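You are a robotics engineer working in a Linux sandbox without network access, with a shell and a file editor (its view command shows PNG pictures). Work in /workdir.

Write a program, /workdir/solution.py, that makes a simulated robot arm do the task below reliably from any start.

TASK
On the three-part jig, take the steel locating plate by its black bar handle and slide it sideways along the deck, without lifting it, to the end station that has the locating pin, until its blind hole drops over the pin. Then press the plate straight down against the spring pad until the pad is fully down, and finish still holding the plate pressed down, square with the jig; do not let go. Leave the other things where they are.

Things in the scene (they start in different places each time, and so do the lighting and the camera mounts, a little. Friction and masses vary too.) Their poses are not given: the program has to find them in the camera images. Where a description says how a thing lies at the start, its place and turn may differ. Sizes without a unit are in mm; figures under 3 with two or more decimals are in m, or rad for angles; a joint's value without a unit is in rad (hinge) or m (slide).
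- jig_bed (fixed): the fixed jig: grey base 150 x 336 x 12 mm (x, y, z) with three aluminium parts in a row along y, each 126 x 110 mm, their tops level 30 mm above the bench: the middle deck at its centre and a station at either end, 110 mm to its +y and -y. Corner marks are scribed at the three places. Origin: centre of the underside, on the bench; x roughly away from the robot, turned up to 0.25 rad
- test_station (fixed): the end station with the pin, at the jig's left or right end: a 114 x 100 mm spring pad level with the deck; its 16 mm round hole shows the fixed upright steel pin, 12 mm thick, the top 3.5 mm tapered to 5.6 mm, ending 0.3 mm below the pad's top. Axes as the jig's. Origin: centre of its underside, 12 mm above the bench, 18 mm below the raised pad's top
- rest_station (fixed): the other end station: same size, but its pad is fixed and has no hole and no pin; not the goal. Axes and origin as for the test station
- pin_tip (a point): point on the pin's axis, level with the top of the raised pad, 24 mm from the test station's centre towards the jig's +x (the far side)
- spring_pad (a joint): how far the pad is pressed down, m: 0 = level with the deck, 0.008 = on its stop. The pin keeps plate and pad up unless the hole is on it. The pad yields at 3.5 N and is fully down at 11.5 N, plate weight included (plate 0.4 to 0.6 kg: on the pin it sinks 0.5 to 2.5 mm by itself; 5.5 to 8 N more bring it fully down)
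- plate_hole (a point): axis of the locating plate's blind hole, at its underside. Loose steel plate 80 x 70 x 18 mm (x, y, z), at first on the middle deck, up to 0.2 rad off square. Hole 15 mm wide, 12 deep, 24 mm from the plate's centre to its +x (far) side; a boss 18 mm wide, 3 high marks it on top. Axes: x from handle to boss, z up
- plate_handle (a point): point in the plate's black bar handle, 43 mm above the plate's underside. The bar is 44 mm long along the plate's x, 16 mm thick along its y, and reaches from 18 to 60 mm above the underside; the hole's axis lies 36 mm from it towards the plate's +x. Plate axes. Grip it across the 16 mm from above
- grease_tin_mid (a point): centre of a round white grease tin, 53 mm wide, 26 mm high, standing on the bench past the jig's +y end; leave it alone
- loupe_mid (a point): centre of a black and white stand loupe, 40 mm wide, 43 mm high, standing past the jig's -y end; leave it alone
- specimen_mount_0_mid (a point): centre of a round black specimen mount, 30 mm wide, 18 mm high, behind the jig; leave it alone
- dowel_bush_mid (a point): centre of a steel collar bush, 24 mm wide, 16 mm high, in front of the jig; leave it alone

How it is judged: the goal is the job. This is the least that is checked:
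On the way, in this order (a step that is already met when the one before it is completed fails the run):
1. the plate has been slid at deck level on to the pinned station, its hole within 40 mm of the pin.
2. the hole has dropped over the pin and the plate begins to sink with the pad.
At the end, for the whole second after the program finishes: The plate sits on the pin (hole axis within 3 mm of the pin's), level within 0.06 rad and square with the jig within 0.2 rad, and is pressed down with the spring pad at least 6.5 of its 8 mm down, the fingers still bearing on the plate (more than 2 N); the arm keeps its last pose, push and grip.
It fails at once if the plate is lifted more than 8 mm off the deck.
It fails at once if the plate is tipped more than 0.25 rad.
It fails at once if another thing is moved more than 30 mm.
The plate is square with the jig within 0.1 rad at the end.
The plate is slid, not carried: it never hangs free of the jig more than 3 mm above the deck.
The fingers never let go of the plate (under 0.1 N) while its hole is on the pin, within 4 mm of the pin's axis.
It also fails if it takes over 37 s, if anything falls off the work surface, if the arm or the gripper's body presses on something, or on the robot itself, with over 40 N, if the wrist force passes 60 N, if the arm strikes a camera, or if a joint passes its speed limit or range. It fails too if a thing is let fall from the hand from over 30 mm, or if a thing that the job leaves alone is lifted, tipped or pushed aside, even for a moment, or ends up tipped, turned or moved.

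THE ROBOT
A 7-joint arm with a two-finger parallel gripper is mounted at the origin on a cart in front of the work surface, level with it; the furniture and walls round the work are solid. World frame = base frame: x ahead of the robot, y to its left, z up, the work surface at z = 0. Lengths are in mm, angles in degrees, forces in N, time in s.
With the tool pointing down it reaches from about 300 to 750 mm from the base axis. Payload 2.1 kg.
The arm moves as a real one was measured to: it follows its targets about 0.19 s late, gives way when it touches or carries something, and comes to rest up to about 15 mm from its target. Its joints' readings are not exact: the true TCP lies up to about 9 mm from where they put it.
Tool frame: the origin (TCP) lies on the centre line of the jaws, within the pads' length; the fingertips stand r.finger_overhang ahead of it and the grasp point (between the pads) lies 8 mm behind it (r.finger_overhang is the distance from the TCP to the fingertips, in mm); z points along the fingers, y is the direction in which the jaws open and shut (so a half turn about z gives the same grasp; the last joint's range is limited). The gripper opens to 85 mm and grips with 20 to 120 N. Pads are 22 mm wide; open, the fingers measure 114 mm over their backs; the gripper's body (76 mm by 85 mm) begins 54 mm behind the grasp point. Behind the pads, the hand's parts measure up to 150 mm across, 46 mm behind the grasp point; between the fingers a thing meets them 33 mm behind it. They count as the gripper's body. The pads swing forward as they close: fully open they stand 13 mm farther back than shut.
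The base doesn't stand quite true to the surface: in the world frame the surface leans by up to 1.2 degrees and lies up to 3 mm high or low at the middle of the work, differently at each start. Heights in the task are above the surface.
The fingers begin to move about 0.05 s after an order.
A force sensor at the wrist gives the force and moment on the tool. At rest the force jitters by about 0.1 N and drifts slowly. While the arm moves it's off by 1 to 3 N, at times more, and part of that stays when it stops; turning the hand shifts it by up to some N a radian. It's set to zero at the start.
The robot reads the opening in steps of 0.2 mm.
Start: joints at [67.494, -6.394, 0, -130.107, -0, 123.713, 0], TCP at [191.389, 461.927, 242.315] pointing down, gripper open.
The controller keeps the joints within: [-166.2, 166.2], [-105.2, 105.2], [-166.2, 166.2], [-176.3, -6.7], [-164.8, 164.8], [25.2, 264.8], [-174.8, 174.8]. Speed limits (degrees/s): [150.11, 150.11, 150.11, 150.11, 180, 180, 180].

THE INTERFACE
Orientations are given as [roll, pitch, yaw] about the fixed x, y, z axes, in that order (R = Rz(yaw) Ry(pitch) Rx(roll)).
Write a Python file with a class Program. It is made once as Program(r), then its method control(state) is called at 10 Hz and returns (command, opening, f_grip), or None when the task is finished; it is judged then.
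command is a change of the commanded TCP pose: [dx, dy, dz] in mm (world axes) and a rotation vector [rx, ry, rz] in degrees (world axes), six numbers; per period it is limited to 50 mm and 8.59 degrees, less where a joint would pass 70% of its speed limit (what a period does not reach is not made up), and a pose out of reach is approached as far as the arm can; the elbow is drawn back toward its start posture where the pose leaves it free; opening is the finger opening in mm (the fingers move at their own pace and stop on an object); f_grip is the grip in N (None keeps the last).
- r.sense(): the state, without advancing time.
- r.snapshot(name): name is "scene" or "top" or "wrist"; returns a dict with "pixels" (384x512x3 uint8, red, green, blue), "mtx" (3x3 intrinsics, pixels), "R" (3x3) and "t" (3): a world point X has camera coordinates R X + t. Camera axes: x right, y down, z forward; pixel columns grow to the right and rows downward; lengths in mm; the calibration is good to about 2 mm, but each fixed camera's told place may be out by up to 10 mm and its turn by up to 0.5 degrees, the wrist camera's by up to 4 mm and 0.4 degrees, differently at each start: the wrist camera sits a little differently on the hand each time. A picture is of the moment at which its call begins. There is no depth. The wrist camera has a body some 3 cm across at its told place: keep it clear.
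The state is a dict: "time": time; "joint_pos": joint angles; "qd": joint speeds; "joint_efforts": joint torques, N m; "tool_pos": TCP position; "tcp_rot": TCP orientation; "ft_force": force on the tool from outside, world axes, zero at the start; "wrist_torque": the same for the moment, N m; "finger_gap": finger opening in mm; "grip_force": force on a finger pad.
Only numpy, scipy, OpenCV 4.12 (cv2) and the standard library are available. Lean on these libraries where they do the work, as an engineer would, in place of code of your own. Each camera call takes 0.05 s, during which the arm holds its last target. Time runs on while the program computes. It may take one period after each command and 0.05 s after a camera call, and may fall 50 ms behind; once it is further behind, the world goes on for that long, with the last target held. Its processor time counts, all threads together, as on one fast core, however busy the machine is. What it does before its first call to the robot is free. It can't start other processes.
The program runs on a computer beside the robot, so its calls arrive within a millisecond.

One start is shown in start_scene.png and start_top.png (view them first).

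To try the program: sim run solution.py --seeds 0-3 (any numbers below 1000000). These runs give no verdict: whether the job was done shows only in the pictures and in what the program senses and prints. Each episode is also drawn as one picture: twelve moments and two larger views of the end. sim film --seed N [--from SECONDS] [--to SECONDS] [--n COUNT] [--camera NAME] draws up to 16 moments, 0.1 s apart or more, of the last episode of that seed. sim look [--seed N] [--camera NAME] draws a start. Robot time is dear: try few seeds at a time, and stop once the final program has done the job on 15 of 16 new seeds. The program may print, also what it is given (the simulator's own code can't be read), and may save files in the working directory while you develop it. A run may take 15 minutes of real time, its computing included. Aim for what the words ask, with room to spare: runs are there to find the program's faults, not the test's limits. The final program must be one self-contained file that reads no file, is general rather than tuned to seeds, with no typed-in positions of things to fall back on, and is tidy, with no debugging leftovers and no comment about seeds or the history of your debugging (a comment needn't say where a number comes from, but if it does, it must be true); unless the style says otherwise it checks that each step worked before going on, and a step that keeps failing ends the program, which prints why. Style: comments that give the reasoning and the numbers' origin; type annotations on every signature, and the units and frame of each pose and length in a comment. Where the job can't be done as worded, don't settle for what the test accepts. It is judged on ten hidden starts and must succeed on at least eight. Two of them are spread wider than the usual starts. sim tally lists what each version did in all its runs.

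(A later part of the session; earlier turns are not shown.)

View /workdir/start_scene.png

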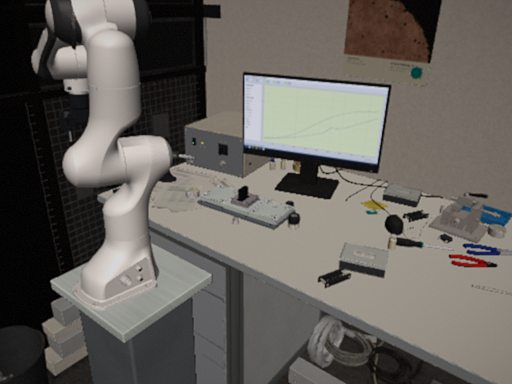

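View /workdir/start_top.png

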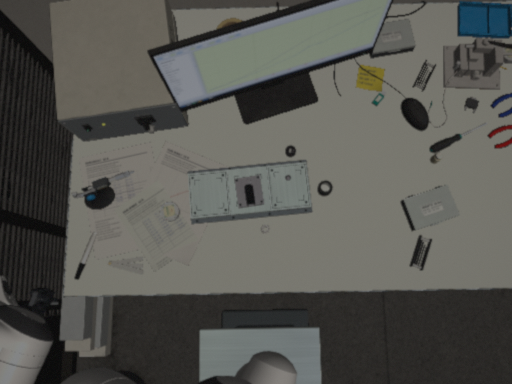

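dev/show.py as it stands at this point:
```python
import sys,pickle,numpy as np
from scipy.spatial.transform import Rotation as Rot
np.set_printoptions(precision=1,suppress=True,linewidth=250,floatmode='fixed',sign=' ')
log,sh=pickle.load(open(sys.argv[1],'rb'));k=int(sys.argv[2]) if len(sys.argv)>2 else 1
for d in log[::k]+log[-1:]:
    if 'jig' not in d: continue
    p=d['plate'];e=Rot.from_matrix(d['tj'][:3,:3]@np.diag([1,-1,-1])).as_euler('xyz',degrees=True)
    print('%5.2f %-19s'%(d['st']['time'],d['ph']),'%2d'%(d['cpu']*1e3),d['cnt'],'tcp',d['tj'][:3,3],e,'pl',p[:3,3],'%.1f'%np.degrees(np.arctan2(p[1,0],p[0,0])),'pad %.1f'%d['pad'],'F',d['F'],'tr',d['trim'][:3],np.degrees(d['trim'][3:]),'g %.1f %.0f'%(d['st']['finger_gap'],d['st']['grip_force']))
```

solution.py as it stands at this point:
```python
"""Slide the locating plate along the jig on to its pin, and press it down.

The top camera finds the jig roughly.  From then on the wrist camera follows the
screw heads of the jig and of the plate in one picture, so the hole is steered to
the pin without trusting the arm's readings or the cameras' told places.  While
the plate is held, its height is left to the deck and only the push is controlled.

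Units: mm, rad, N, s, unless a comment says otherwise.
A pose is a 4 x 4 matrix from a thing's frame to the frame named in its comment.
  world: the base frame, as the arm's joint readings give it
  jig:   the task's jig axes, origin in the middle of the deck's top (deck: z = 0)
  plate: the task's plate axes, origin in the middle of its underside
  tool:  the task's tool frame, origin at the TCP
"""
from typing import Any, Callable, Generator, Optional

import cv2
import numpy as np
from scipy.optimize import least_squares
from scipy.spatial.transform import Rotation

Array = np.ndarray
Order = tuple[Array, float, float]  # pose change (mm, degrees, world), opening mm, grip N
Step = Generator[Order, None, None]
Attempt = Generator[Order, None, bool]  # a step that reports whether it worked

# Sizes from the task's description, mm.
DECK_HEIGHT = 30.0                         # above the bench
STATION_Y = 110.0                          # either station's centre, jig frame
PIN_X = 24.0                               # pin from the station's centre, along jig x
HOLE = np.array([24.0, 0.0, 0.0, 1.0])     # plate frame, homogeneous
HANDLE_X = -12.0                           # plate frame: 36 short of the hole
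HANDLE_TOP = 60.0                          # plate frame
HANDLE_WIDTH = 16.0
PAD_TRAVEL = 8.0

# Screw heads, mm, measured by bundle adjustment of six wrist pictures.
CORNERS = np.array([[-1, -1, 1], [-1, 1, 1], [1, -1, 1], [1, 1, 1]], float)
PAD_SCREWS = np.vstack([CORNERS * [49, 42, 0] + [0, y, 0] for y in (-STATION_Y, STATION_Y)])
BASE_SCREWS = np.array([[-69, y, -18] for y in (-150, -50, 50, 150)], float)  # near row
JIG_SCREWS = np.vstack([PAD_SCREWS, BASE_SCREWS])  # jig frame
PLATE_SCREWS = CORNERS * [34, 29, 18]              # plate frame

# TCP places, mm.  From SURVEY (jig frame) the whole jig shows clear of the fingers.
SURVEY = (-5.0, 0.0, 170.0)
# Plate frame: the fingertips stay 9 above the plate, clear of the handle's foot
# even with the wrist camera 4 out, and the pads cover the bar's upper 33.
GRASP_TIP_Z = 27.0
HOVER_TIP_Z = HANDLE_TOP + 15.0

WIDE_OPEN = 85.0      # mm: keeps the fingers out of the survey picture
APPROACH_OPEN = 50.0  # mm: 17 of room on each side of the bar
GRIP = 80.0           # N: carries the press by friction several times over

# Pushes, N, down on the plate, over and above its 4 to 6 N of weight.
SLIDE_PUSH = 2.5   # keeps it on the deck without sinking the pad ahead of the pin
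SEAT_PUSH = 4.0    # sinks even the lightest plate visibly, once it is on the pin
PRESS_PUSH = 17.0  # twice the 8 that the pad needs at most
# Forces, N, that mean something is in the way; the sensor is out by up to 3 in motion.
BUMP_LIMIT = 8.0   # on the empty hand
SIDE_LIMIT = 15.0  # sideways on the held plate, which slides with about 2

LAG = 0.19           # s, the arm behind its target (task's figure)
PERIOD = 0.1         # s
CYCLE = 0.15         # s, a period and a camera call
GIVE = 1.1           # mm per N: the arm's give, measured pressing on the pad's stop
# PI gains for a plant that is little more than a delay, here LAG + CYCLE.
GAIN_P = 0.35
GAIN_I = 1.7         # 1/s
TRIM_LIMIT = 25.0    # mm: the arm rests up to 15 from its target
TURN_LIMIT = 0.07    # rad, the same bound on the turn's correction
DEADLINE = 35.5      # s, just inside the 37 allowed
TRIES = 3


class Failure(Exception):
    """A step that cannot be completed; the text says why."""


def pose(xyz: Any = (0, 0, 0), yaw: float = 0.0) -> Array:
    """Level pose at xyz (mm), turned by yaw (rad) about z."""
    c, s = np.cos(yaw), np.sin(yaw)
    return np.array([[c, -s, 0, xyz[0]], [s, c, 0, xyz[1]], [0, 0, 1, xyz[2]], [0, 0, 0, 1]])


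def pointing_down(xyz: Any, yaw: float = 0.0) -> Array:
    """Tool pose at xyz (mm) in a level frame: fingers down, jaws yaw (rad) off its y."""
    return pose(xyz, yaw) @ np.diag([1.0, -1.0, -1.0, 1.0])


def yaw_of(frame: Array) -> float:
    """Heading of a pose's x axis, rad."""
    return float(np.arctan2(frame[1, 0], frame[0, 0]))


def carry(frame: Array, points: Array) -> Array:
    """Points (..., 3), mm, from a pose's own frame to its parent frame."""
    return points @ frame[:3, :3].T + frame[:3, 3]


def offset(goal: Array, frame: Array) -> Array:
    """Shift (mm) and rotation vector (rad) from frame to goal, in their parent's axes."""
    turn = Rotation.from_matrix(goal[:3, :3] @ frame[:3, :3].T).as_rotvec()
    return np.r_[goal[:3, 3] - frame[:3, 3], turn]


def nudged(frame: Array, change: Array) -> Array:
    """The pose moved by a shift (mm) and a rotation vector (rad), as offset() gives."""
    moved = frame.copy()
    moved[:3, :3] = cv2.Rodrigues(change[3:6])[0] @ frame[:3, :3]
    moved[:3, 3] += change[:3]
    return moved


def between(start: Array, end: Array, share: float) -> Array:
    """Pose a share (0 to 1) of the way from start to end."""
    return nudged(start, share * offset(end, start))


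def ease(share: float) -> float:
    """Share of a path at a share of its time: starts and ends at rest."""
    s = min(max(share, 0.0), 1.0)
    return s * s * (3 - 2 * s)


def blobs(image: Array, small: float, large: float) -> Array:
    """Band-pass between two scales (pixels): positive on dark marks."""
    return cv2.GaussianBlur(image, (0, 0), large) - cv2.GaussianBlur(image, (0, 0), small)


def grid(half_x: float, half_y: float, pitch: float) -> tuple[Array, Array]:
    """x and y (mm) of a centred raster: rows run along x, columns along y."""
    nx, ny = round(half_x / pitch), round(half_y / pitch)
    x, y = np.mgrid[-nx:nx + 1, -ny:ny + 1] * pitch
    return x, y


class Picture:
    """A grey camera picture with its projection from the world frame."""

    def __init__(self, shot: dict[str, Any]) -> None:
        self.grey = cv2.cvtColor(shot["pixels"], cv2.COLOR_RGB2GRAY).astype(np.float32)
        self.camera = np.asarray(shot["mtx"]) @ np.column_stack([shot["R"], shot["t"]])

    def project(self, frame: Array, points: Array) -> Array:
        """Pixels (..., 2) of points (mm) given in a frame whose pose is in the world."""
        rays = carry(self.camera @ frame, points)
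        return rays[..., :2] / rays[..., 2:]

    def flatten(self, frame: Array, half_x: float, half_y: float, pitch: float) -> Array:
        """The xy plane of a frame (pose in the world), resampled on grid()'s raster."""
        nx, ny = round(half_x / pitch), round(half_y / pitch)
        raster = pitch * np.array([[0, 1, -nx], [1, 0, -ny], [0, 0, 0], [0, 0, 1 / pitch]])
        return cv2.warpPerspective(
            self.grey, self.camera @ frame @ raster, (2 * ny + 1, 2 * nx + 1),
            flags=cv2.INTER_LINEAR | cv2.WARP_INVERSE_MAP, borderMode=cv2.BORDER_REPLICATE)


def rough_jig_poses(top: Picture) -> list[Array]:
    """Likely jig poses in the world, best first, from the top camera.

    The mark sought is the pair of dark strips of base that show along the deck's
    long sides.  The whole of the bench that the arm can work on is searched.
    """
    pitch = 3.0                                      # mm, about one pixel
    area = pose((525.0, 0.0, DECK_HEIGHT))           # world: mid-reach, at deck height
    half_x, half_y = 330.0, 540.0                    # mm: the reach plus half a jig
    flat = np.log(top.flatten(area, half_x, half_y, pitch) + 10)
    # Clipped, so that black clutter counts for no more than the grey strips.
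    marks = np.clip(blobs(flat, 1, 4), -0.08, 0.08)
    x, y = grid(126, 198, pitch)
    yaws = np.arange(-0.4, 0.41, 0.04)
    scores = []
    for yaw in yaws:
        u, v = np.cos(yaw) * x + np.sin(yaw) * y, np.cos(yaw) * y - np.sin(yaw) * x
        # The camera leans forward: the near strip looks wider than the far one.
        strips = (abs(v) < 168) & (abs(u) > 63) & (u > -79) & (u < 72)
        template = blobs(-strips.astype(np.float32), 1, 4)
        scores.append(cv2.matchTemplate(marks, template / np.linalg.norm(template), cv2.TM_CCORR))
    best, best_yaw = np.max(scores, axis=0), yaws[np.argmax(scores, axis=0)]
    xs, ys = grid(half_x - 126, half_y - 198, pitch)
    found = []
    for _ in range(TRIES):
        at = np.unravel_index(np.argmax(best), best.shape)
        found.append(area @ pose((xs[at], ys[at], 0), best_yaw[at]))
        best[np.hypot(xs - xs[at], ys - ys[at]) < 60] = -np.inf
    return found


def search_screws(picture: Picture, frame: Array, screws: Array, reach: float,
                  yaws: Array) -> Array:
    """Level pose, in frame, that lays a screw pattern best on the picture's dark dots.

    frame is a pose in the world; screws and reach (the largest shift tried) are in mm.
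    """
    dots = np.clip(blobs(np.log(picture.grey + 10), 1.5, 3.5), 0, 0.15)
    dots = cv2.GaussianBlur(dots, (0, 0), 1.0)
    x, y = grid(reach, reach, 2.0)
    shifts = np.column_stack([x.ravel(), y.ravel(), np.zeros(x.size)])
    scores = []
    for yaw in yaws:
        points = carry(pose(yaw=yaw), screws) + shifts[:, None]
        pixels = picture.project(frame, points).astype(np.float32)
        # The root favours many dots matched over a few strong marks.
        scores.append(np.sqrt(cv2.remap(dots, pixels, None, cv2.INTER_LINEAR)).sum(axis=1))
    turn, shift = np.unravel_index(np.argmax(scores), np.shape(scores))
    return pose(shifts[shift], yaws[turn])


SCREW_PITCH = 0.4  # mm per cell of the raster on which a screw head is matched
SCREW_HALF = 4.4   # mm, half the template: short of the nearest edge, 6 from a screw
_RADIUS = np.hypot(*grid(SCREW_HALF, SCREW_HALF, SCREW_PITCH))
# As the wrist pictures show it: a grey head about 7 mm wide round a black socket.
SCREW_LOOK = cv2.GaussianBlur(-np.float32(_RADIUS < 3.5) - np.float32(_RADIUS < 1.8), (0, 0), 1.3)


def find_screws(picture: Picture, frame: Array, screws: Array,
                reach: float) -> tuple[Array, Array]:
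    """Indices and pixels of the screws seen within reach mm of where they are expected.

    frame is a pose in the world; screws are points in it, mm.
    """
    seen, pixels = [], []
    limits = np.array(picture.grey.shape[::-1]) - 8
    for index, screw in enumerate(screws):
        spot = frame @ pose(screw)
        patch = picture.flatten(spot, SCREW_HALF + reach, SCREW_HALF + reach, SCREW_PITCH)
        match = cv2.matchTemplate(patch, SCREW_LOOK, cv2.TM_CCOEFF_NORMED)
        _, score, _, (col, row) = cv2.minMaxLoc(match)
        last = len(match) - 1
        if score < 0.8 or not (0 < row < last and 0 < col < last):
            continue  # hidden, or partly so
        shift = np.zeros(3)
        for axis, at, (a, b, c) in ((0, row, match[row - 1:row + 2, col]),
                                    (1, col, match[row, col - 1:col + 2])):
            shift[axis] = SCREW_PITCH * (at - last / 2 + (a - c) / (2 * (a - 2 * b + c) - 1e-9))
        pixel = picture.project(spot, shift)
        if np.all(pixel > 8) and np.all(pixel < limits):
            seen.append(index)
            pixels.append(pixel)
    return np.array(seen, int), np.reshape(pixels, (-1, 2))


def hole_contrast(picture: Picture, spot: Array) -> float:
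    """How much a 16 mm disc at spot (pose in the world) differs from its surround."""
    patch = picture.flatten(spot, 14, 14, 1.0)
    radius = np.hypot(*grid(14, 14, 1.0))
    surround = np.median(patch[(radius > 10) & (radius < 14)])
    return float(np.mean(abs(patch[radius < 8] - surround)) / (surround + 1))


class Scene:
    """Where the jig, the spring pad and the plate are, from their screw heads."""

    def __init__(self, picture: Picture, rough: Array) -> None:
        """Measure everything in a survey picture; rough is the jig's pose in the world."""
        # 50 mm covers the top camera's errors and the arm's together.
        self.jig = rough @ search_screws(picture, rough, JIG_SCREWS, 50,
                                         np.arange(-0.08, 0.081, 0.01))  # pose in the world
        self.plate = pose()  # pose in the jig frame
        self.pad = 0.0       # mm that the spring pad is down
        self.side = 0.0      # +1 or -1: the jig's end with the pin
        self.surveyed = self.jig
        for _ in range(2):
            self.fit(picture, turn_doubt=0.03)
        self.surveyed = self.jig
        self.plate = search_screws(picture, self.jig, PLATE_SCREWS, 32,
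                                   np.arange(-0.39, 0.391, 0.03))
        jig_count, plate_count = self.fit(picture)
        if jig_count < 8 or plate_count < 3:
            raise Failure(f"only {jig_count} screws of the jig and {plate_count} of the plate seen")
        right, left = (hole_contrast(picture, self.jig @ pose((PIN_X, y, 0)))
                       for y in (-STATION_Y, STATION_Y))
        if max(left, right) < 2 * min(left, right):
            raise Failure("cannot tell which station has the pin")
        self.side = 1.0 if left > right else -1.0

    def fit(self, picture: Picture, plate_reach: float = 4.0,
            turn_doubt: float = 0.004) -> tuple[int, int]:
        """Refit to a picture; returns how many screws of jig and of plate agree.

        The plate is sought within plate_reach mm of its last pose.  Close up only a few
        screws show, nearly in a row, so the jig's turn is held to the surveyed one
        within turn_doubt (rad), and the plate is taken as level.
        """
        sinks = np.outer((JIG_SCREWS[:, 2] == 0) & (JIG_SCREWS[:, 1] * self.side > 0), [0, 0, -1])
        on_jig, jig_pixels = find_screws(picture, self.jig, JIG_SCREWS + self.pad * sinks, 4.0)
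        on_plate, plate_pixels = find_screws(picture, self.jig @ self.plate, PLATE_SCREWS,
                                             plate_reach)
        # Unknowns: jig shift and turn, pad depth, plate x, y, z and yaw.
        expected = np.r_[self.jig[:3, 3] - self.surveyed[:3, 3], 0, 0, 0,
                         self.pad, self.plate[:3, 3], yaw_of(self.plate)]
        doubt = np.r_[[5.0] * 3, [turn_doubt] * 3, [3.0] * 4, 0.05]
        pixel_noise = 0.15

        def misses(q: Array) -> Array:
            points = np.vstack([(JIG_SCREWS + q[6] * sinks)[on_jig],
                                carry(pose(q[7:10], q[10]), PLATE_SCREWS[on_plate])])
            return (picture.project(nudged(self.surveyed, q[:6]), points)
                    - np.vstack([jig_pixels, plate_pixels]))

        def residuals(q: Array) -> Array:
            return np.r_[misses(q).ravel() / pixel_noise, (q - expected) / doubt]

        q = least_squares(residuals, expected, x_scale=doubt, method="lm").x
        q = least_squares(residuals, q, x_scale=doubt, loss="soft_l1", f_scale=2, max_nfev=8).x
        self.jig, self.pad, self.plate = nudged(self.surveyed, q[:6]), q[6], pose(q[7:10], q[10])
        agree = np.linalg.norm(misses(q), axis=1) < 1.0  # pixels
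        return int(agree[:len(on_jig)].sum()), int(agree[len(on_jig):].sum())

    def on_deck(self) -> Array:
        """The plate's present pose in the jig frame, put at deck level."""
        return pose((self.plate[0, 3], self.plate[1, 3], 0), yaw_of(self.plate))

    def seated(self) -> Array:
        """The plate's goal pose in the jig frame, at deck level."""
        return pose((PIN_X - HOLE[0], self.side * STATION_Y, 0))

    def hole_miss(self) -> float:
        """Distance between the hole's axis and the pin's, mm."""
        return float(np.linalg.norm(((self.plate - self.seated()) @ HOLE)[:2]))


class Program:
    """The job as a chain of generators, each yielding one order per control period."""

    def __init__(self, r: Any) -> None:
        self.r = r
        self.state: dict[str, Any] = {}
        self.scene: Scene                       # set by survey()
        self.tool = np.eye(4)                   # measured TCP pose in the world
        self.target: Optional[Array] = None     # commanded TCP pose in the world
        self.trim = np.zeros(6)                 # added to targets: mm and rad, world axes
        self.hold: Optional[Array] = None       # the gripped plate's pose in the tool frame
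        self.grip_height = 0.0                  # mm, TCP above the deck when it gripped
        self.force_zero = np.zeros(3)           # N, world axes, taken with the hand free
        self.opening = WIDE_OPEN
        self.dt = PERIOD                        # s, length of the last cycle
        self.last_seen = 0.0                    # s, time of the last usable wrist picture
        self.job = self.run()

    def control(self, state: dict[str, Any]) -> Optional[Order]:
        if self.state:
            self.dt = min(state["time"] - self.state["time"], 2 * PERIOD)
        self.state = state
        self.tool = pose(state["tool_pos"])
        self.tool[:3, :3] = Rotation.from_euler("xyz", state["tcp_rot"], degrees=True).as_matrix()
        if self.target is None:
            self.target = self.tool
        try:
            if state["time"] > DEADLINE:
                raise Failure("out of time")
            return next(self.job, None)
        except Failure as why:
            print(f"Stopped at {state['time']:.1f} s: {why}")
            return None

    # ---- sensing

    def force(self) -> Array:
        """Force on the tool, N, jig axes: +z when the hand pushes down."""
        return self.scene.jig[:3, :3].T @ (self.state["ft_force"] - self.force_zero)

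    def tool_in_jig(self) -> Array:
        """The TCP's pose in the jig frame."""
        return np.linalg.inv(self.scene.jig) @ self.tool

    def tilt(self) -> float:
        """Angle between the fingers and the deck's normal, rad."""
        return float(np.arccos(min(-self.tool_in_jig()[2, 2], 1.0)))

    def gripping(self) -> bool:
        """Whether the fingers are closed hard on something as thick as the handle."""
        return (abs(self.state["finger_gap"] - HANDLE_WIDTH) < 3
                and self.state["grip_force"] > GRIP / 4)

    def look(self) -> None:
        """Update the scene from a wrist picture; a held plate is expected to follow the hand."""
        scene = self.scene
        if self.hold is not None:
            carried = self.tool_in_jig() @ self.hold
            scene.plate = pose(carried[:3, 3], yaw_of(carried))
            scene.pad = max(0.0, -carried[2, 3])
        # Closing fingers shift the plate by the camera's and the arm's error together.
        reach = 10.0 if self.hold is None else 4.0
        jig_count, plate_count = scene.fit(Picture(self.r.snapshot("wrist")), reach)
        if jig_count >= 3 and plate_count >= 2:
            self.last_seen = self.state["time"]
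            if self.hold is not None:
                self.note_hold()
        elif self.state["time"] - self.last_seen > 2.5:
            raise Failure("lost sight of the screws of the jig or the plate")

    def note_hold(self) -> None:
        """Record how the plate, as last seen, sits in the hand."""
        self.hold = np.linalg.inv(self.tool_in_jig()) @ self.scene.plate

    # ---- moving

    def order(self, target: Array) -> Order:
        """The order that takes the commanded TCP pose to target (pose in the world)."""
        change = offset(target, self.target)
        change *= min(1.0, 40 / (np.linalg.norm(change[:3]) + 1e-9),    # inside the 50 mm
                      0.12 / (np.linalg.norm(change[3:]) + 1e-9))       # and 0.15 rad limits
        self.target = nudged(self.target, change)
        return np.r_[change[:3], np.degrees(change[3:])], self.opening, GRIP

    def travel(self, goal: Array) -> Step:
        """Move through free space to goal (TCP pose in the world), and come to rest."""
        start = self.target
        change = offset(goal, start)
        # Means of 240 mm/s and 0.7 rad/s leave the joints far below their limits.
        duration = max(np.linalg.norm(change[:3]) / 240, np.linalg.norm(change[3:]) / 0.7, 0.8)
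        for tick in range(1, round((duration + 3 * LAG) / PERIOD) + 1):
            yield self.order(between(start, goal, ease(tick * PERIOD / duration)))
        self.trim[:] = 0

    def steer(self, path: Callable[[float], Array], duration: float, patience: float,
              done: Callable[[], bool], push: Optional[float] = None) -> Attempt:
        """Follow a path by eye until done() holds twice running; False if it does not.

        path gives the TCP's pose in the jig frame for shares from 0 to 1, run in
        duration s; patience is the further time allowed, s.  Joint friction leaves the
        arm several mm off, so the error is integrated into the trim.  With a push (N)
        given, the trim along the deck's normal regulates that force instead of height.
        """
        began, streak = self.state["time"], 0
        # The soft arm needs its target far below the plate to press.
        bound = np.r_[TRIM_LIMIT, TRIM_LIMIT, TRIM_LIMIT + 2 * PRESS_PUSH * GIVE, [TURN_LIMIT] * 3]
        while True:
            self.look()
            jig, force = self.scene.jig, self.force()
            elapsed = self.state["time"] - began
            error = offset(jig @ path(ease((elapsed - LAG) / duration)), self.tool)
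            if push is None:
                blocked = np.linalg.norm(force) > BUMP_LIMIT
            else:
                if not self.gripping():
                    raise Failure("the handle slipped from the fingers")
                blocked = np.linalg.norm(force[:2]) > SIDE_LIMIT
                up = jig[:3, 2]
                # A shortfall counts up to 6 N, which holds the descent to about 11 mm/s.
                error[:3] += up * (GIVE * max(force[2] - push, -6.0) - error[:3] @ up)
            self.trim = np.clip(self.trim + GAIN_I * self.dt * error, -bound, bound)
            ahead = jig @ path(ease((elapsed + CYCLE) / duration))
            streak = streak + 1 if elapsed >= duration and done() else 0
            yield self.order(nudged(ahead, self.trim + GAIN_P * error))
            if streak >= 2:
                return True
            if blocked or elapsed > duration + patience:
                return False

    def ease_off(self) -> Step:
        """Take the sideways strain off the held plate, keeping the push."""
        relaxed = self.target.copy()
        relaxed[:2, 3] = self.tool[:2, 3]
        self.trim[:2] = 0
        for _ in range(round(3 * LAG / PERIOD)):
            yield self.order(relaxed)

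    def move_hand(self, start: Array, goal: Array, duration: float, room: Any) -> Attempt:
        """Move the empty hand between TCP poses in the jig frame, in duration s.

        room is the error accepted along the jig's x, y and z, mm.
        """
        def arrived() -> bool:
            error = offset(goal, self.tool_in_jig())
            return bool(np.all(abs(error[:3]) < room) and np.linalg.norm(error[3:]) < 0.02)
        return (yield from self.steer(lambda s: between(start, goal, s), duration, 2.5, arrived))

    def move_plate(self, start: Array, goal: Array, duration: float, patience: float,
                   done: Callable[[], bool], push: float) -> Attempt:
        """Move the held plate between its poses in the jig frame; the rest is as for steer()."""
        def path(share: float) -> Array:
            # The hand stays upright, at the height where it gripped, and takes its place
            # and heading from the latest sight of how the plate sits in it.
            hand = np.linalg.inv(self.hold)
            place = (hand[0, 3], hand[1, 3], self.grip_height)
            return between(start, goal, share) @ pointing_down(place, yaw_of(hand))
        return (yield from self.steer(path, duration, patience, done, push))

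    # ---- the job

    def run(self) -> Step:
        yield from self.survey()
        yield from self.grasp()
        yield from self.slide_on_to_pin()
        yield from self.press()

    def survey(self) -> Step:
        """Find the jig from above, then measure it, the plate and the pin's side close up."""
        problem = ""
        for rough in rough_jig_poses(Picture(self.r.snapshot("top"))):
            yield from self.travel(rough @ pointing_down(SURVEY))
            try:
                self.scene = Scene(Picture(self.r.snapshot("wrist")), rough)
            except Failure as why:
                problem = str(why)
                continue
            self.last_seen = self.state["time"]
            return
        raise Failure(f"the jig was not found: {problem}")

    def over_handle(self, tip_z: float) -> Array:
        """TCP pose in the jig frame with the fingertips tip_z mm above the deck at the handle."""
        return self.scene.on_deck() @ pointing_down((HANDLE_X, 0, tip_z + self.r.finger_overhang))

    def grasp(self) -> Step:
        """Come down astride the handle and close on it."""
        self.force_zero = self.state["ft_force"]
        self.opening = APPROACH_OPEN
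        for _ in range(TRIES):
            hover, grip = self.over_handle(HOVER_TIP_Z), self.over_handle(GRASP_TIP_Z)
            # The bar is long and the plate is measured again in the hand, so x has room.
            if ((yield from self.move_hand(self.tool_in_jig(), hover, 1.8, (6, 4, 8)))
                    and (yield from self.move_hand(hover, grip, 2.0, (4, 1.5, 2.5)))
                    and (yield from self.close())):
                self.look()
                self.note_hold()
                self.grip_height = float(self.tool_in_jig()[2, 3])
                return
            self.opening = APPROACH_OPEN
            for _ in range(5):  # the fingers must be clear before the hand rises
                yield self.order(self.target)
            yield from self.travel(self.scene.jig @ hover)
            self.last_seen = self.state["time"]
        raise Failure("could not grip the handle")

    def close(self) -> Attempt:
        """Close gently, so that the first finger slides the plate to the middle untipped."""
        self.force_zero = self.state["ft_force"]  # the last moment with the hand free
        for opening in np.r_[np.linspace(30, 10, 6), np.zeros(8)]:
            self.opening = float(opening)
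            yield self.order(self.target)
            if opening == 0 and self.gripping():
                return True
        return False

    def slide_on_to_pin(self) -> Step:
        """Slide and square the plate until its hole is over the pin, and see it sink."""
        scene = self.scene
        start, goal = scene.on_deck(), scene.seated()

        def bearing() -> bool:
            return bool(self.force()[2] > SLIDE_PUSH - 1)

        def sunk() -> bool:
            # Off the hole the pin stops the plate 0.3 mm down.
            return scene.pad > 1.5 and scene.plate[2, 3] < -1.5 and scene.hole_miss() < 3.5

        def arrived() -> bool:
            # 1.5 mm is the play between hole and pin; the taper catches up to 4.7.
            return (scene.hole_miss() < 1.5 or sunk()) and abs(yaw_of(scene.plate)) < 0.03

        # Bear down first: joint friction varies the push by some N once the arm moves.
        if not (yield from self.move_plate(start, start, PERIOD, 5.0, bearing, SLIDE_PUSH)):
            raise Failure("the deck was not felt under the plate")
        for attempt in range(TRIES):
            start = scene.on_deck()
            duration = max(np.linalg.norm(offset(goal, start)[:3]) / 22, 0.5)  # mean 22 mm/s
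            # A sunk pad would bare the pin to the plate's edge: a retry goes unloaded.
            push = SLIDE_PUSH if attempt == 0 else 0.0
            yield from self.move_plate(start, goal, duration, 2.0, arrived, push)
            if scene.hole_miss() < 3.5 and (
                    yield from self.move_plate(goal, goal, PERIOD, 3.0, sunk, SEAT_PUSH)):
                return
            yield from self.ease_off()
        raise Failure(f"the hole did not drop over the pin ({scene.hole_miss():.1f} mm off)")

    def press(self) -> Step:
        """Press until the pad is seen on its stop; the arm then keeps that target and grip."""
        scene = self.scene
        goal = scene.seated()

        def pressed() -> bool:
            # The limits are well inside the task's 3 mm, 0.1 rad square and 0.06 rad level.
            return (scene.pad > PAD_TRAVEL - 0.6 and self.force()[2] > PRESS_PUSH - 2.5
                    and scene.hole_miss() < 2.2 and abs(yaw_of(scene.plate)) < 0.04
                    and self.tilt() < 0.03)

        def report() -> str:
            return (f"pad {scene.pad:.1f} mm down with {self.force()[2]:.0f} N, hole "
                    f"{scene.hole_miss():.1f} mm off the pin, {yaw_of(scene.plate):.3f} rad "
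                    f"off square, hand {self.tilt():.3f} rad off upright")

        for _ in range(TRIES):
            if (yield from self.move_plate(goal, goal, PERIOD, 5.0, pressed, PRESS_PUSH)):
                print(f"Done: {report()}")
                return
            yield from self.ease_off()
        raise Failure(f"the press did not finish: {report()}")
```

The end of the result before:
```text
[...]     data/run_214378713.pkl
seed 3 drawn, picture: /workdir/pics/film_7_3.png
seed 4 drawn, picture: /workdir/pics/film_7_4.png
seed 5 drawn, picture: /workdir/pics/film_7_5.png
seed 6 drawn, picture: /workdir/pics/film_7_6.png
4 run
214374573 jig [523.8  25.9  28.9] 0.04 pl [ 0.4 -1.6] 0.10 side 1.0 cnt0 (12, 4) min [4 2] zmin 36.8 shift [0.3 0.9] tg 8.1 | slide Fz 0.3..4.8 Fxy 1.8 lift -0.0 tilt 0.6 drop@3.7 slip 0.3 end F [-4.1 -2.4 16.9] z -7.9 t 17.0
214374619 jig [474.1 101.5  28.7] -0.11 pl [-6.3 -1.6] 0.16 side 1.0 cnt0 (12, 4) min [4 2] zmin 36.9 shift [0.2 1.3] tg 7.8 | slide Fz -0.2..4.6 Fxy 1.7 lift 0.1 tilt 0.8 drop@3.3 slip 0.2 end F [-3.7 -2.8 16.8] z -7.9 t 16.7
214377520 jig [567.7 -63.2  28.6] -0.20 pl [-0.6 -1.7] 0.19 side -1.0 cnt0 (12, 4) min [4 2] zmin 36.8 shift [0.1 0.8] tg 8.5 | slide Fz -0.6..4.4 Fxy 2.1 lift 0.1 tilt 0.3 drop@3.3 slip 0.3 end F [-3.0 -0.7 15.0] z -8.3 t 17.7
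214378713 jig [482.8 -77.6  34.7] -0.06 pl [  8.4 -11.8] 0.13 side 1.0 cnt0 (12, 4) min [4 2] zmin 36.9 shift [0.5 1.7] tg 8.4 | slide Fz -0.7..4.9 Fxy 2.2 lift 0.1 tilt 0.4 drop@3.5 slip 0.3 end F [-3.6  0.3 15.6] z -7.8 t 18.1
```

```bash
cd /workdir; python3 dev/show.py data/run_214374573.pkl 2 | cut -c1-210
```

View /workdir/pics/film_7_4.png

```text
 2.85 grasp:515           118 (12, 4) tcp [-10.5  -1.8 169.8] [-0.1  1.9 -0.4] pl [ 0.4 -1.6 -0.1] 5.5 pad 0.1 F [ 0.0  0.0  0.0] tr [-0.0 -0.0  0.0] [ 0.0 -0.0  0.0] g 85.1 0
 3.20 grasp:515           20 (12, 4) tcp [-10.5  -2.2 169.6] [-0.1  2.0 -0.4] pl [ 0.5 -1.7 -0.1] 5.4 pad 0.1 F [-0.0 -0.1  0.1] tr [-0.1  0.1 -0.4] [ 0.0 -0.0  0.1] g 58.6 0
 3.50 grasp:515           19 (11, 4) tcp [-12.6  -1.7 159.0] [-0.4  2.1  0.0] pl [ 0.5 -1.6 -0.2] 5.5 pad 0.1 F [-0.5 -0.2  0.3] tr [ 0.9 -0.0 -1.9] [ 0.2 -0.3  0.3] g 50.1 0
 3.80 grasp:515           23 (10, 4) tcp [-11.4  -4.2 137.9] [-0.6  1.5  1.7] pl [ 0.4 -1.7  0.0] 5.5 pad -0.0 F [ 0.4  0.7 -0.2] tr [ 1.3  0.7 -2.4] [ 0.5 -0.4  0.5] g 50.1 0
 4.10 grasp:515           22 (10, 4) tcp [-11.4  -3.5 116.6] [-0.2  0.9  3.2] pl [ 0.4 -1.7 -0.0] 5.4 pad -0.0 F [-0.0 -0.1  0.0] tr [ 1.4  1.5 -2.2] [ 0.6 -0.5  0.5] g 50.1 0
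 4.40 grasp:515           16 (10, 4) tcp [-11.9  -2.2  98.7] [-0.1  0.4  4.6] pl [ 0.4 -1.6 -0.1] 5.5 pad 0.0 F [ 0.1 -0.0  0.0] tr [ 1.6  1.4 -2.3] [ 0.7 -0.6  0.5] g 50.1 0
 4.70 grasp:515           19 (10, 4) tcp [-11.8  -3.0  86.7] [-0.1  0.1  5.4] pl [ 0.4 -1.7 -0.0] 5.4 pad 0.1 F [ 0.1  0.2  0.2] tr [ 1.8  1.4 -2.0] [ 0.8 -0.7  0.5] g 50.1 0
 5.00 grasp:516           19 (10, 4) tcp [-11.4  -2.8  84.5] [-0.0  0.1  5.6] pl [ 0.4 -1.7  0.0] 5.5 pad 0.0 F [-0.2  0.1 -0.1] tr [ 1.8  1.5 -1.3] [ 0.8 -0.7  0.5] g 50.1 0
 5.30 grasp:516           30 (10, 4) tcp [-11.1  -2.4  84.5] [ 0.1 -0.0  5.6] pl [ 0.4 -1.7  0.1] 5.4 pad 0.0 F [-0.1  0.1 -0.2] tr [ 1.6  1.3 -0.6] [ 0.8 -0.7  0.4] g 50.1 0
 5.60 grasp:516           20 (10, 4) tcp [-11.5  -2.7  82.8] [ 0.1 -0.1  5.5] pl [ 0.4 -1.7 -0.1] 5.4 pad 0.1 F [-0.1  0.1  0.1] tr [ 1.5  1.2 -1.2] [ 0.7 -0.7  0.4] g 50.1 0
 5.90 grasp:516           19 (10, 4) tcp [-12.2  -3.0  73.6] [-0.0 -0.1  5.6] pl [ 0.5 -1.7 -0.2] 5.4 pad 0.1 F [-0.9  0.4 -0.0] tr [ 1.8  1.3 -2.2] [ 0.7 -0.7  0.4] g 50.1 0
 6.20 grasp:516           20 (10, 4) tcp [-12.0  -2.9  61.3] [-0.1  0.0  5.4] pl [ 0.5 -1.7 -0.2] 5.4 pad 0.1 F [-0.4 -0.4  0.1] tr [ 2.1  1.4 -2.2] [ 0.7 -0.7  0.3] g 50.1 0
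 6.50 grasp:516           21 (10, 4) tcp [-11.7  -2.8  51.1] [-0.0  0.0  5.4] pl [ 0.5 -1.7 -0.1] 5.4 pad 0.1 F [-0.3  0.0  0.1] tr [ 2.2  1.4 -2.0] [ 0.8 -0.7  0.4] g 50.1 0
 6.80 grasp:516           32 (8, 4) tcp [-11.6  -2.9  42.8] [-0.0  0.0  5.5] pl [ 0.5 -1.7 -0.1] 5.4 pad 0.1 F [-0.0 -0.0 -0.3] tr [ 2.3  1.4 -2.1] [ 0.8 -0.7  0.4] g 50.1 0
 7.10 grasp:516           20 (8, 4) tcp [-11.8  -2.7  37.5] [ 0.0  0.0  5.5] pl [ 0.5 -1.7 -0.1] 5.4 pad 0.1 F [ 0.1  0.1 -0.1] tr [ 2.4  1.4 -1.8] [ 0.8 -0.7  0.4] g 50.1 0
 7.40 grasp:517            0 (8, 4) tcp [-11.7  -2.4  36.9] [ 0.1 -0.0  5.5] pl [ 0.5 -1.7 -0.1] 5.4 pad 0.0 F [ 0.0  0.0  0.0] tr [ 2.4  1.3 -1.5] [ 0.8 -0.7  0.4] g 50.1 0
 7.60 grasp:517            0 (8, 4) tcp [-11.8  -2.3  36.9] [ 0.1 -0.0  5.4] pl [ 0.5 -1.7 -0.1] 5.4 pad 0.0 F [-0.0 -0.1  0.1] tr [ 2.4  1.3 -1.5] [ 0.8 -0.7  0.4] g 29.2 0
 7.80 grasp:517            0 (8, 4) tcp [-11.8  -2.1  36.8] [ 0.2 -0.0  5.4] pl [ 0.5 -1.7 -0.1] 5.4 pad 0.0 F [ 0.0 -0.7  0.5] tr [ 2.4  1.3 -1.5] [ 0.8 -0.7  0.4] g 18.2 0
 8.00 grasp:517            0 (8, 4) tcp [-11.5  -2.3  37.0] [ 0.3 -0.1  5.4] pl [ 0.5 -1.7 -0.1] 5.4 pad 0.0 F [-0.5 -0.7  1.6] tr [ 2.4  1.3 -1.5] [ 0.8 -0.7  0.4] g 14.9 79
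 8.30 slide_on_to_pin:556 17 (8, 2) tcp [-11.4  -2.4  37.0] [ 0.4 -0.1  5.3] pl [ 0.8 -0.7 -0.2] 5.3 pad 0.1 F [-1.2 -0.3  4.6] tr [ 2.4  1.3 -0.6] [ 0.6 -0.7  0.4] g 14.9 79
 8.60 slide_on_to_pin:563 21 (8, 2) tcp [-11.4  -2.4  37.0] [ 0.4 -0.1  5.3] pl [ 0.7 -0.7 -0.1] 5.3 pad 0.0 F [-0.9 -0.9  4.2] tr [ 2.3  1.3  0.5] [ 0.4 -0.7  0.4] g 14.9 79
 8.90 slide_on_to_pin:563 18 (8, 2) tcp [-11.4  -2.4  37.0] [ 0.4 -0.1  5.3] pl [ 0.8 -0.7 -0.2] 5.3 pad 0.1 F [-0.7 -1.0  3.4] tr [ 2.3  1.4  1.1] [ 0.2 -0.6  0.4] g 14.9 79
 9.20 slide_on_to_pin:563 24 (8, 2) tcp [-11.4  -1.1  37.0] [ 0.3 -0.1  5.6] pl [ 0.7  0.6 -0.2] 5.6 pad 0.0 F [ 0.1 -1.2  2.3] tr [ 2.3  1.8  1.0] [ 0.0 -0.6  0.2] g 14.9 79
 9.50 slide_on_to_pin:563 20 (6, 2) tcp [-11.4   2.6  37.0] [ 0.2 -0.1  5.3] pl [ 0.7  4.2 -0.2] 5.2 pad 0.1 F [ 0.3 -1.8  2.8] tr [ 2.3  2.3  1.1] [-0.1 -0.6  0.0] g 14.9 79
 9.80 slide_on_to_pin:563 24 (7, 2) tcp [-11.5   8.0  37.0] [ 0.2 -0.1  4.9] pl [ 0.7  9.6 -0.2] 4.9 pad 0.1 F [-0.1 -1.1  2.4] tr [ 2.2  2.9  1.0] [-0.2 -0.6 -0.0] g 14.9 79
10.10 slide_on_to_pin:563 17 (7, 2) tcp [-11.7  14.5  37.0] [ 0.2 -0.0  4.4] pl [ 0.5 15.9 -0.2] 4.4 pad 0.1 F [ 0.3 -1.0  1.9] tr [ 2.2  3.8  0.7] [-0.3 -0.6 -0.0] g 14.9 79
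10.40 slide_on_to_pin:563 21 (7, 2) tcp [-12.2  23.6  37.1] [ 0.0 -0.1  4.1] pl [ 0.1 25.0 -0.1] 4.1 pad 0.1 F [ 0.1 -0.8  1.3] tr [ 2.4  4.5  0.2] [-0.3 -0.5 -0.1] g 14.9 79
10.70 slide_on_to_pin:563 15 (8, 2) tcp [-13.0  33.8  37.0] [ 0.1 -0.1  3.6] pl [-0.7 35.1 -0.1] 3.6 pad 0.1 F [ 0.3 -1.0  0.9] tr [ 3.0  4.5 -0.5] [-0.3 -0.5 -0.1] g 14.9 79
11.00 slide_on_to_pin:563 24 (7, 2) tcp [-13.7  42.8  37.1] [ 0.1 -0.2  3.2] pl [-1.4 44.0 -0.0] 3.1 pad 0.0 F [ 0.5 -1.0  0.5] tr [ 3.9  4.8 -1.7] [-0.4 -0.4 -0.1] g 14.9 79
11.30 slide_on_to_pin:563 18 (7, 2) tcp [-12.3  53.1  37.1] [-0.0 -0.3  2.7] pl [-0.0 54.2 -0.1] 2.8 pad 0.1 F [-0.4 -1.1  1.3] tr [ 4.4  5.0 -2.4] [-0.4 -0.3 -0.2] g 14.9 79
11.60 slide_on_to_pin:563 23 (7, 2) tcp [-11.0  63.1  37.2] [ 0.0 -0.4  2.2] pl [ 1.3 64.0 -0.0] 2.2 pad 0.2 F [-0.1 -1.2  2.2] tr [ 4.0  5.1 -2.6] [-0.4 -0.1 -0.2] g 14.9 79
11.90 slide_on_to_pin:563 32 (6, 2) tcp [-10.5  72.5  37.2] [ 0.0 -0.5  1.6] pl [ 1.8 73.3 -0.1] 1.7 pad 0.2 F [ 0.4 -1.2  2.7] tr [ 3.3  5.4 -2.8] [-0.5  0.1 -0.2] g 14.9 79
12.20 slide_on_to_pin:563 15 (6, 2) tcp [-10.4  82.1  37.2] [ 0.1 -0.6  1.3] pl [ 2.0 82.9 -0.1] 1.3 pad 0.2 F [-0.2 -1.5  2.8] tr [ 2.4  5.4 -2.7] [-0.5  0.4 -0.2] g 14.9 79
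12.50 slide_on_to_pin:563 21 (6, 2) tcp [-10.9  90.6  37.1] [ 0.1 -0.4  0.9] pl [ 1.4 91.2 -0.2] 0.9 pad 0.2 F [ 0.5 -1.2  2.4] tr [ 1.7  5.3 -2.8] [-0.6  0.6 -0.2] g 14.9 79
12.80 slide_on_to_pin:563 23 (4, 2) tcp [-11.3  98.0  36.9] [ 0.2 -0.3  0.5] pl [ 1.0 98.6 -0.4] 0.4 pad 0.4 F [ 0.1 -1.3  2.2] tr [ 1.2  5.1 -3.3] [-0.7  0.8 -0.2] g 14.9 79
13.10 slide_on_to_pin:563 21 (4, 2) tcp [-11.1 103.1  36.8] [ 0.1 -0.2  0.3] pl [  1.2 103.7  -0.4] 0.3 pad 0.5 F [ 0.1 -1.3  2.1] tr [ 0.6  5.1 -3.4] [-0.7  0.9 -0.1] g 14.9 79
13.40 slide_on_to_pin:563 20 (4, 2) tcp [-12.0 108.2  35.2] [ 0.0  0.0  0.1] pl [  0.3 108.7  -2.0] 0.1 pad 2.2 F [-0.2 -1.0  1.8] tr [ 0.4  4.7 -4.1] [-0.8  0.9 -0.1] g 14.9 79
13.70 slide_on_to_pin:563 22 (4, 2) tcp [-12.1 110.0  35.2] [ 0.0 -0.0 -0.0] pl [  0.3 110.4  -2.0] -0.0 pad 2.2 F [-0.0 -0.9  1.8] tr [ 0.3  4.3 -4.6] [-0.8  0.9 -0.1] g 14.9 79
14.00 slide_on_to_pin:565 21 (4, 2) tcp [-12.1 110.0  35.0] [ 0.0 -0.0 -0.0] pl [  0.3 110.4  -2.1] -0.0 pad 2.3 F [-0.2 -0.9  2.0] tr [ 0.2  4.1 -5.3] [-0.8  1.0 -0.1] g 14.9 79
14.30 slide_on_to_pin:565 18 (4, 2) tcp [-12.1 110.0  34.7] [ 0.0  0.0 -0.0] pl [  0.3 110.4  -2.4] -0.0 pad 2.6 F [ 0.2 -0.8  2.2] tr [ 0.1  3.8 -6.4] [-0.8  0.9 -0.1] g 14.9 79
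14.60 press:587           24 (4, 2) tcp [-12.1 110.0  34.3] [ 0.0  0.1 -0.0] pl [  0.3 110.5  -2.8] -0.0 pad 3.1 F [-0.0 -0.9  2.6] tr [ 0.1  3.5 -9.8] [-0.8  0.9 -0.0] g 14.9 79
14.90 press:587           18 (4, 2) tcp [-12.1 110.0  32.8] [ 0.0  0.2 -0.0] pl [  0.3 110.4  -4.3] -0.1 pad 4.6 F [-0.2 -1.1  4.1] tr [  0.1   3.3 -13.2] [-0.8  0.8 -0.0] g 14.9 79
15.20 press:587           17 (4, 2) tcp [-12.0 109.9  32.0] [ 0.0  0.3  0.0] pl [  0.3 110.4  -5.1] -0.0 pad 5.4 F [ 0.2 -0.8  5.3] tr [  0.0   3.0 -16.5] [-0.8  0.7  0.0] g 14.9 79
15.50 press:587           23 (4, 2) tcp [-12.0 110.0  30.7] [-0.1  0.3  0.0] pl [  0.3 110.4  -6.4] 0.0 pad 6.7 F [-0.0 -0.8  6.4] tr [ -0.0   2.8 -19.9] [-0.8  0.6  0.0] g 14.9 79
15.80 press:587           24 (4, 2) tcp [-11.9 109.9  29.4] [-0.1  0.3  0.0] pl [  0.4 110.4  -7.7] -0.0 pad 7.9 F [-1.3 -1.7  8.8] tr [ -0.1   2.5 -23.3] [-0.7  0.4  0.0] g 14.9 80
16.10 press:587           18 (4, 2) tcp [-11.6 110.1  29.3] [-0.1  0.2  0.0] pl [  0.7 110.6  -7.7] 0.1 pad 7.9 F [-2.3 -1.4 10.4] tr [ -0.3   2.2 -26.6] [-0.7  0.3  0.0] g 14.9 80
16.40 press:587           25 (4, 2) tcp [-11.0 110.2  29.3] [ 0.0  0.1  0.1] pl [  1.3 110.8  -7.7] 0.0 pad 7.9 F [-3.3 -1.7 13.2] tr [ -0.9   1.8 -29.1] [-0.7  0.3 -0.0] g 14.9 80
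16.70 press:587           13 (4, 2) tcp [-11.0 110.2  29.3] [ 0.0  0.1  0.0] pl [  1.3 110.8  -7.8] 0.1 pad 8.0 F [-3.4 -1.9 14.8] tr [ -1.5   1.4 -30.7] [-0.7  0.3 -0.1] g 14.9 80
17.00 end                  0 (4, 2) tcp [-11.0 110.2  29.2] [-0.0  0.0  0.0] pl [  1.4 110.8  -7.9] 0.0 pad 8.0 F [-4.1 -2.4 16.9] tr [ -1.8   1.1 -30.9] [-0.7  0.3 -0.1] g 14.9 81
17.00 end                  0 (4, 2) tcp [-11.0 110.2  29.2] [-0.0  0.0  0.0] pl [  1.4 110.8  -7.9] 0.0 pad 8.0 F [-4.1 -2.4 16.9] tr [ -1.8   1.1 -30.9] [-0.7  0.3 -0.1] g 14.9 81
```

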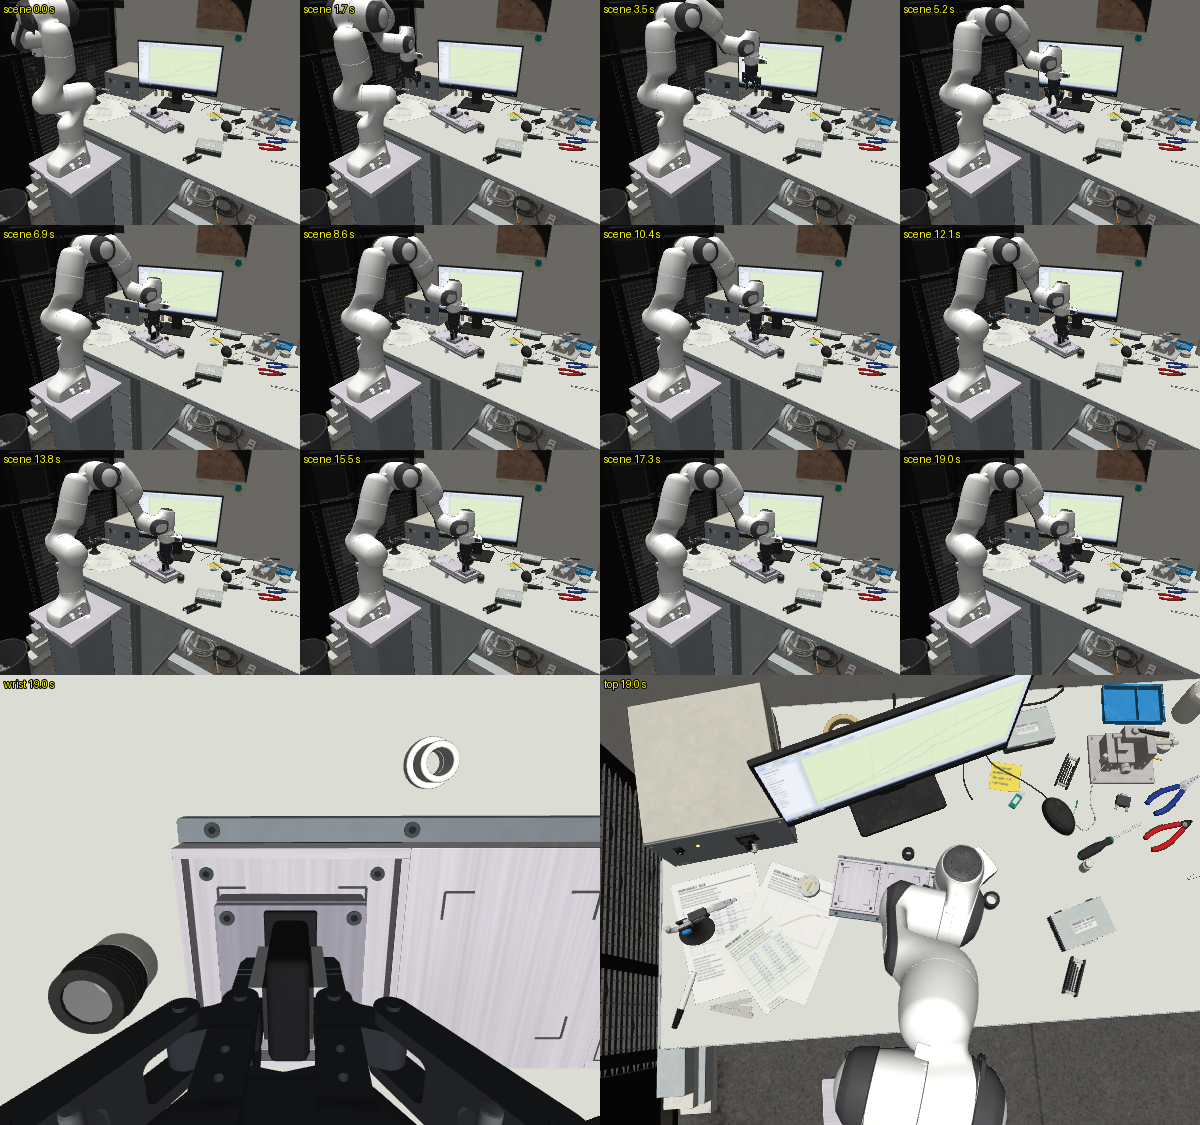

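```bash
cd /workdir; sed -i 's|^GIVE = 1.1           # mm per N: the arm.s give, measured pressing on the pad.s stop|GIVE = 1.0           # mm per N: about the arm'"'"'s give, measured pressing on the pad'"'"'s stop|; s|about 11 mm/s|about 10 mm/s|' solution.py; grep -n "GIVE =" solution.py
cat > dev/marg.py <<'E'
import sys;sys.path.insert(0,'.')
from solution import *
import pickle,glob
np.set_printoptions(precision=2,suppress=True,linewidth=200)
rng=np.random.default_rng(0)
def sc(P,fr,s):
    return cv2.matchTemplate(P.flatten(fr@pose(s),6,6,.4),SCREW_LOOK,cv2.TM_CCOEFF_NORMED).max()
for f in sorted(glob.glob('data/run_*')):
    log,sh=pickle.load(open(f,'rb'));L=[d for d in log if 'jig' in d];d=L[0];e=L[-1]
    P=Picture(sh[1][2]);print(f,'survey',np.array([sc(P,d['jig'],s) for s in JIG_SCREWS]+[sc(P,d['jig']@d['plate'],s) for s in PLATE_SCREWS]),np.array([hole_contrast(P,d['jig']@pose((24,y,0))) for y in (-110,110)]))
    P=Picture(sh[-1][2]);y=e['side'];print('   end',np.array([sc(P,e['jig'],s) for s in [(-69,50*y,-18),(-69,150*y,-18),(-49,68*y,-8),(-49,152*y,-8)]]+[sc(P,e['jig']@e['plate'],s) for s in PLATE_SCREWS[:2]]))
    o=[]
    for gain,off_,noise in [(1,0,0),(.4,0,3),(1.5,0,3),(.5,70,3),(1,0,8)]:
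        def deg(s):
            s=dict(s);s['pixels']=np.clip(s['pixels']*float(gain)+off_+rng.normal(0,noise,s['pixels'].shape),0,255).astype(np.uint8);return Picture(s)
        r=rough_jig_poses(deg(sh[0][2]))[0];ok=0
        for k in range(4):
            rr=d['jig'].copy();rr=pose(np.r_[rr[:2,3]+rng.uniform(-40,40,2),30],yaw_of(rr)+rng.uniform(-.05,.05))
            try:
                S=Scene(deg(sh[1][2]),rr);ok+=S.side==d['side'] and np.linalg.norm(S.plate[:3,3]-d['plate'][:3,3])<1.5
            except Failure as w: print('     ',gain,off_,noise,w)
        o.append((round(float(np.linalg.norm(r[:2,3]-d['jig'][:2,3]))),int(ok)))
    print('   ',o)
E
python3 dev/marg.py
cat solution.py dev/wrap.py > dev/f.py; cat >> dev/f.py <<'E'
_W=Program
class Program(_W):
    n=0;blk=0
    def close(s):
        ok=yield from _W.close(s);s.n+=1
        return ok and s.n>1
    def force(s):
        f=_W.force(s)
        if s.hold is not None and not s.blk and abs(s.scene.plate[1,3])>55: s.blk=s.state['time']
        if s.blk and s.state['time']==s.blk: f=f+[0,20,0]
        return f
E
sim run dev/f.py --seeds 7;  python3 dev/show.py $(ls -t data/run_* | head -1) 3 | cut -c1-200
```

```text
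66:GIVE = 1.0           # mm per N: about the arm's give, measured pressing on the pad's stop
data/run_214201068.pkl survey [0.99 0.99 0.99 0.99 0.98 0.96 0.99 0.99 0.96 0.98 0.96 0.87 0.99 0.99 0.99 0.99] [0.01 0.36]
   end [0.95 0.91 0.98 0.97 0.98 0.98]
    [(10, 4), (10, 4), (10, 4), (7, 4), (10, 4)]
data/run_214374573.pkl survey [0.98 0.98 0.98 0.99 0.98 0.98 0.99 0.98 0.96 0.93 0.93 0.95 0.98 0.98 0.99 0.98] [0.01 0.37]
   end [0.92 0.9  0.96 0.96 0.97 0.97]
    [(5, 4), (5, 4), (5, 4), (5, 4), (5, 4)]
data/run_214374619.pkl survey [0.98 0.97 0.98 0.98 0.97 0.98 0.98 0.98 0.93 0.85 0.9  0.95 0.96 0.96 0.98 0.98] [0.01 0.31]
   end [0.88 0.88 0.95 0.96 0.96 0.96]
    [(4, 4), (4, 4), (4, 4), (4, 4), (4, 4)]
data/run_214377520.pkl survey [0.98 0.98 0.98 0.98 0.98 0.97 0.98 0.98 0.96 0.95 0.94 0.93 0.98 0.98 0.98 0.98] [0.32 0.01]
   end [0.91 0.91 0.96 0.96 0.97 0.96]
    [(21, 4), (21, 4), (16, 4), (21, 4), (21, 4)]
data/run_214378713.pkl survey [0.98 0.98 0.98 0.98 0.97 0.98 0.98 0.98 0.95 0.93 0.93 0.94 0.97 0.97 0.98 0.98] [0.01 0.31]
   end [0.91 0.87 0.95 0.95 0.95 0.95]
    [(6, 4), (6, 4), (6, 4), (6, 4), (6, 4)]
seed 7: stopped at 26.25 s: the program stopped with an error, or used up its computing time (26.25 s)
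  peaks (forces smoothed over 0.04 s; joint_speed as a share of its limit): {'wrist_N': 15.39, 'joint_speed': 0.21}
  printed:
    Traceback (most recent call last):
      File "/workdir/dev/f.py", line 616, in control
        n='data/run_%d.pkl'%(_tm.time()*1000%1e9);_pk.dump((s.log,s.shots),open(n,'wb'));print(n)
                                                  ~~~~~~~~^^^^^^^^^^^^^^^^^^^^^^^^^^^^^^
    OSError: [Errno 27] File too large
    Done: pad 8.0 mm down with 15 N, hole 0.3 mm off the pin, 0.000 rad off square, hand 0.005 rad off upright
seed 7 drawn, picture: /workdir/pics/film_8_7.png
1 run
Traceback (most recent call last):
  File "/workdir/dev/show.py", line 4, in <module>
    log,sh=pickle.load(open(sys.argv[1],'rb'));k=int(sys.argv[2]) if len(sys.argv)>2 else 1
           ~~~~~~~~~~~^^^^^^^^^^^^^^^^^^^^^^^^
_pickle.UnpicklingError: pickle data was truncated
```

```bash
cd /workdir; rm $(ls -t data/run_* | head -1); sed -i 's/_pk.dump((s.log,s.shots)/_pk.dump((s.log,s.shots[:2]+s.shots[2::12]+s.shots[-1:])/' dev/wrap.py
cat > dev/marg2.py <<'E'
import sys;sys.path.insert(0,'.')
from solution import *
import solution as so,pickle,glob
np.set_printoptions(precision=2,suppress=True,linewidth=200)
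R=so._RADIUS
D=[pickle.load(open(f,'rb')) for f in sorted(glob.glob('data/run_*'))]
for w,r1,r2 in [(1,3.5,1.8),(.7,3.5,1.8),(.5,3.5,1.8),(.7,3.5,2.0),(.7,3.3,1.8)]:
    T=cv2.GaussianBlur(-np.float32(w*(R<r1))-np.float32(R<r2),(0,0),1.3);true=[];false=[];base=[]
    for log,sh in D:
        ts=np.array([d['st']['time'] for d in log])
        for t,n,s in sh[2::3]:
            d=log[np.argmin(abs(ts-t))]
            if 'jig' not in d: continue
            P=Picture(s);J=JIG_SCREWS.copy();J[(J[:,2]==0)&(J[:,1]*d['side']>0),2]-=d['pad']
            for k,(fr,p) in enumerate([(d['jig'],p) for p in J]+[(d['jig']@d['plate'],p) for p in PLATE_SCREWS]):
                px=P.project(fr,p)
                if not(12<px[0]<500 and 12<px[1]<372):continue
                h=8.4 if k<12 or d['hold'] is not None else 14.4
                m=cv2.matchTemplate(P.flatten(fr@pose(p),h,h,.4),T,cv2.TM_CCOEFF_NORMED);_,v,_,l=cv2.minMaxLoc(m)
                e=np.hypot(*(np.array(l)-(len(m)-1)/2))*.4
                (false if e>.8 else base if 8<=k<12 else true).append(v)
    print(w,r1,r2,'base',np.percentile(base,[0,1,50]),'other',np.percentile(true,[0,1,50]),'false',len(false),np.percentile(false,[50,90,99,100]))
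E
python3 dev/marg2.py
```

```text
1 3.5 1.8 base [0.83 0.84 0.91] other [0.17 0.3  0.96] false 480 [0.3  0.39 0.54 0.63]
0.7 3.5 1.8 base [0.79 0.81 0.89] other [0.16 0.29 0.94] false 476 [0.29 0.39 0.53 0.62]
0.5 3.5 1.8 base [0.74 0.77 0.87] other [0.14 0.29 0.92] false 478 [0.28 0.38 0.53 0.65]
0.7 3.5 2.0 base [0.79 0.81 0.89] other [0.16 0.29 0.94] false 476 [0.29 0.39 0.53 0.62]
0.7 3.3 1.8 base [0.76 0.78 0.87] other [0.16 0.28 0.93] false 475 [0.29 0.38 0.53 0.62]
```

```bash
cd /workdir; sed -i 's/for w,r1,r2 in .*/for w,r1,r2 in [(1.5,3.5,1.8),(2,3.5,1.8),(1.5,3.8,1.8),(2,3.8,1.8),(1.5,4.0,1.8),(2,3.8,2.1)]:/' dev/marg2.py; python3 dev/marg2.py
```

```text
1.5 3.5 1.8 base [0.86 0.87 0.93] other [0.15 0.3  0.98] false 480 [0.3  0.4  0.54 0.64]
2 3.5 1.8 base [0.87 0.88 0.94] other [0.16 0.32 0.99] false 482 [0.31 0.41 0.54 0.65]
1.5 3.8 1.8 base [0.92 0.93 0.97] other [0.18 0.36 0.97] false 499 [0.32 0.42 0.56 0.66]
2 3.8 1.8 base [0.94 0.94 0.98] other [0.14 0.37 0.97] false 501 [0.32 0.43 0.57 0.66]
1.5 4.0 1.8 base [0.93 0.94 0.98] other [0.19 0.37 0.96] false 501 [0.32 0.43 0.56 0.66]
2 3.8 2.1 base [0.93 0.94 0.97] other [0.14 0.37 0.97] false 501 [0.32 0.43 0.56 0.66]
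```

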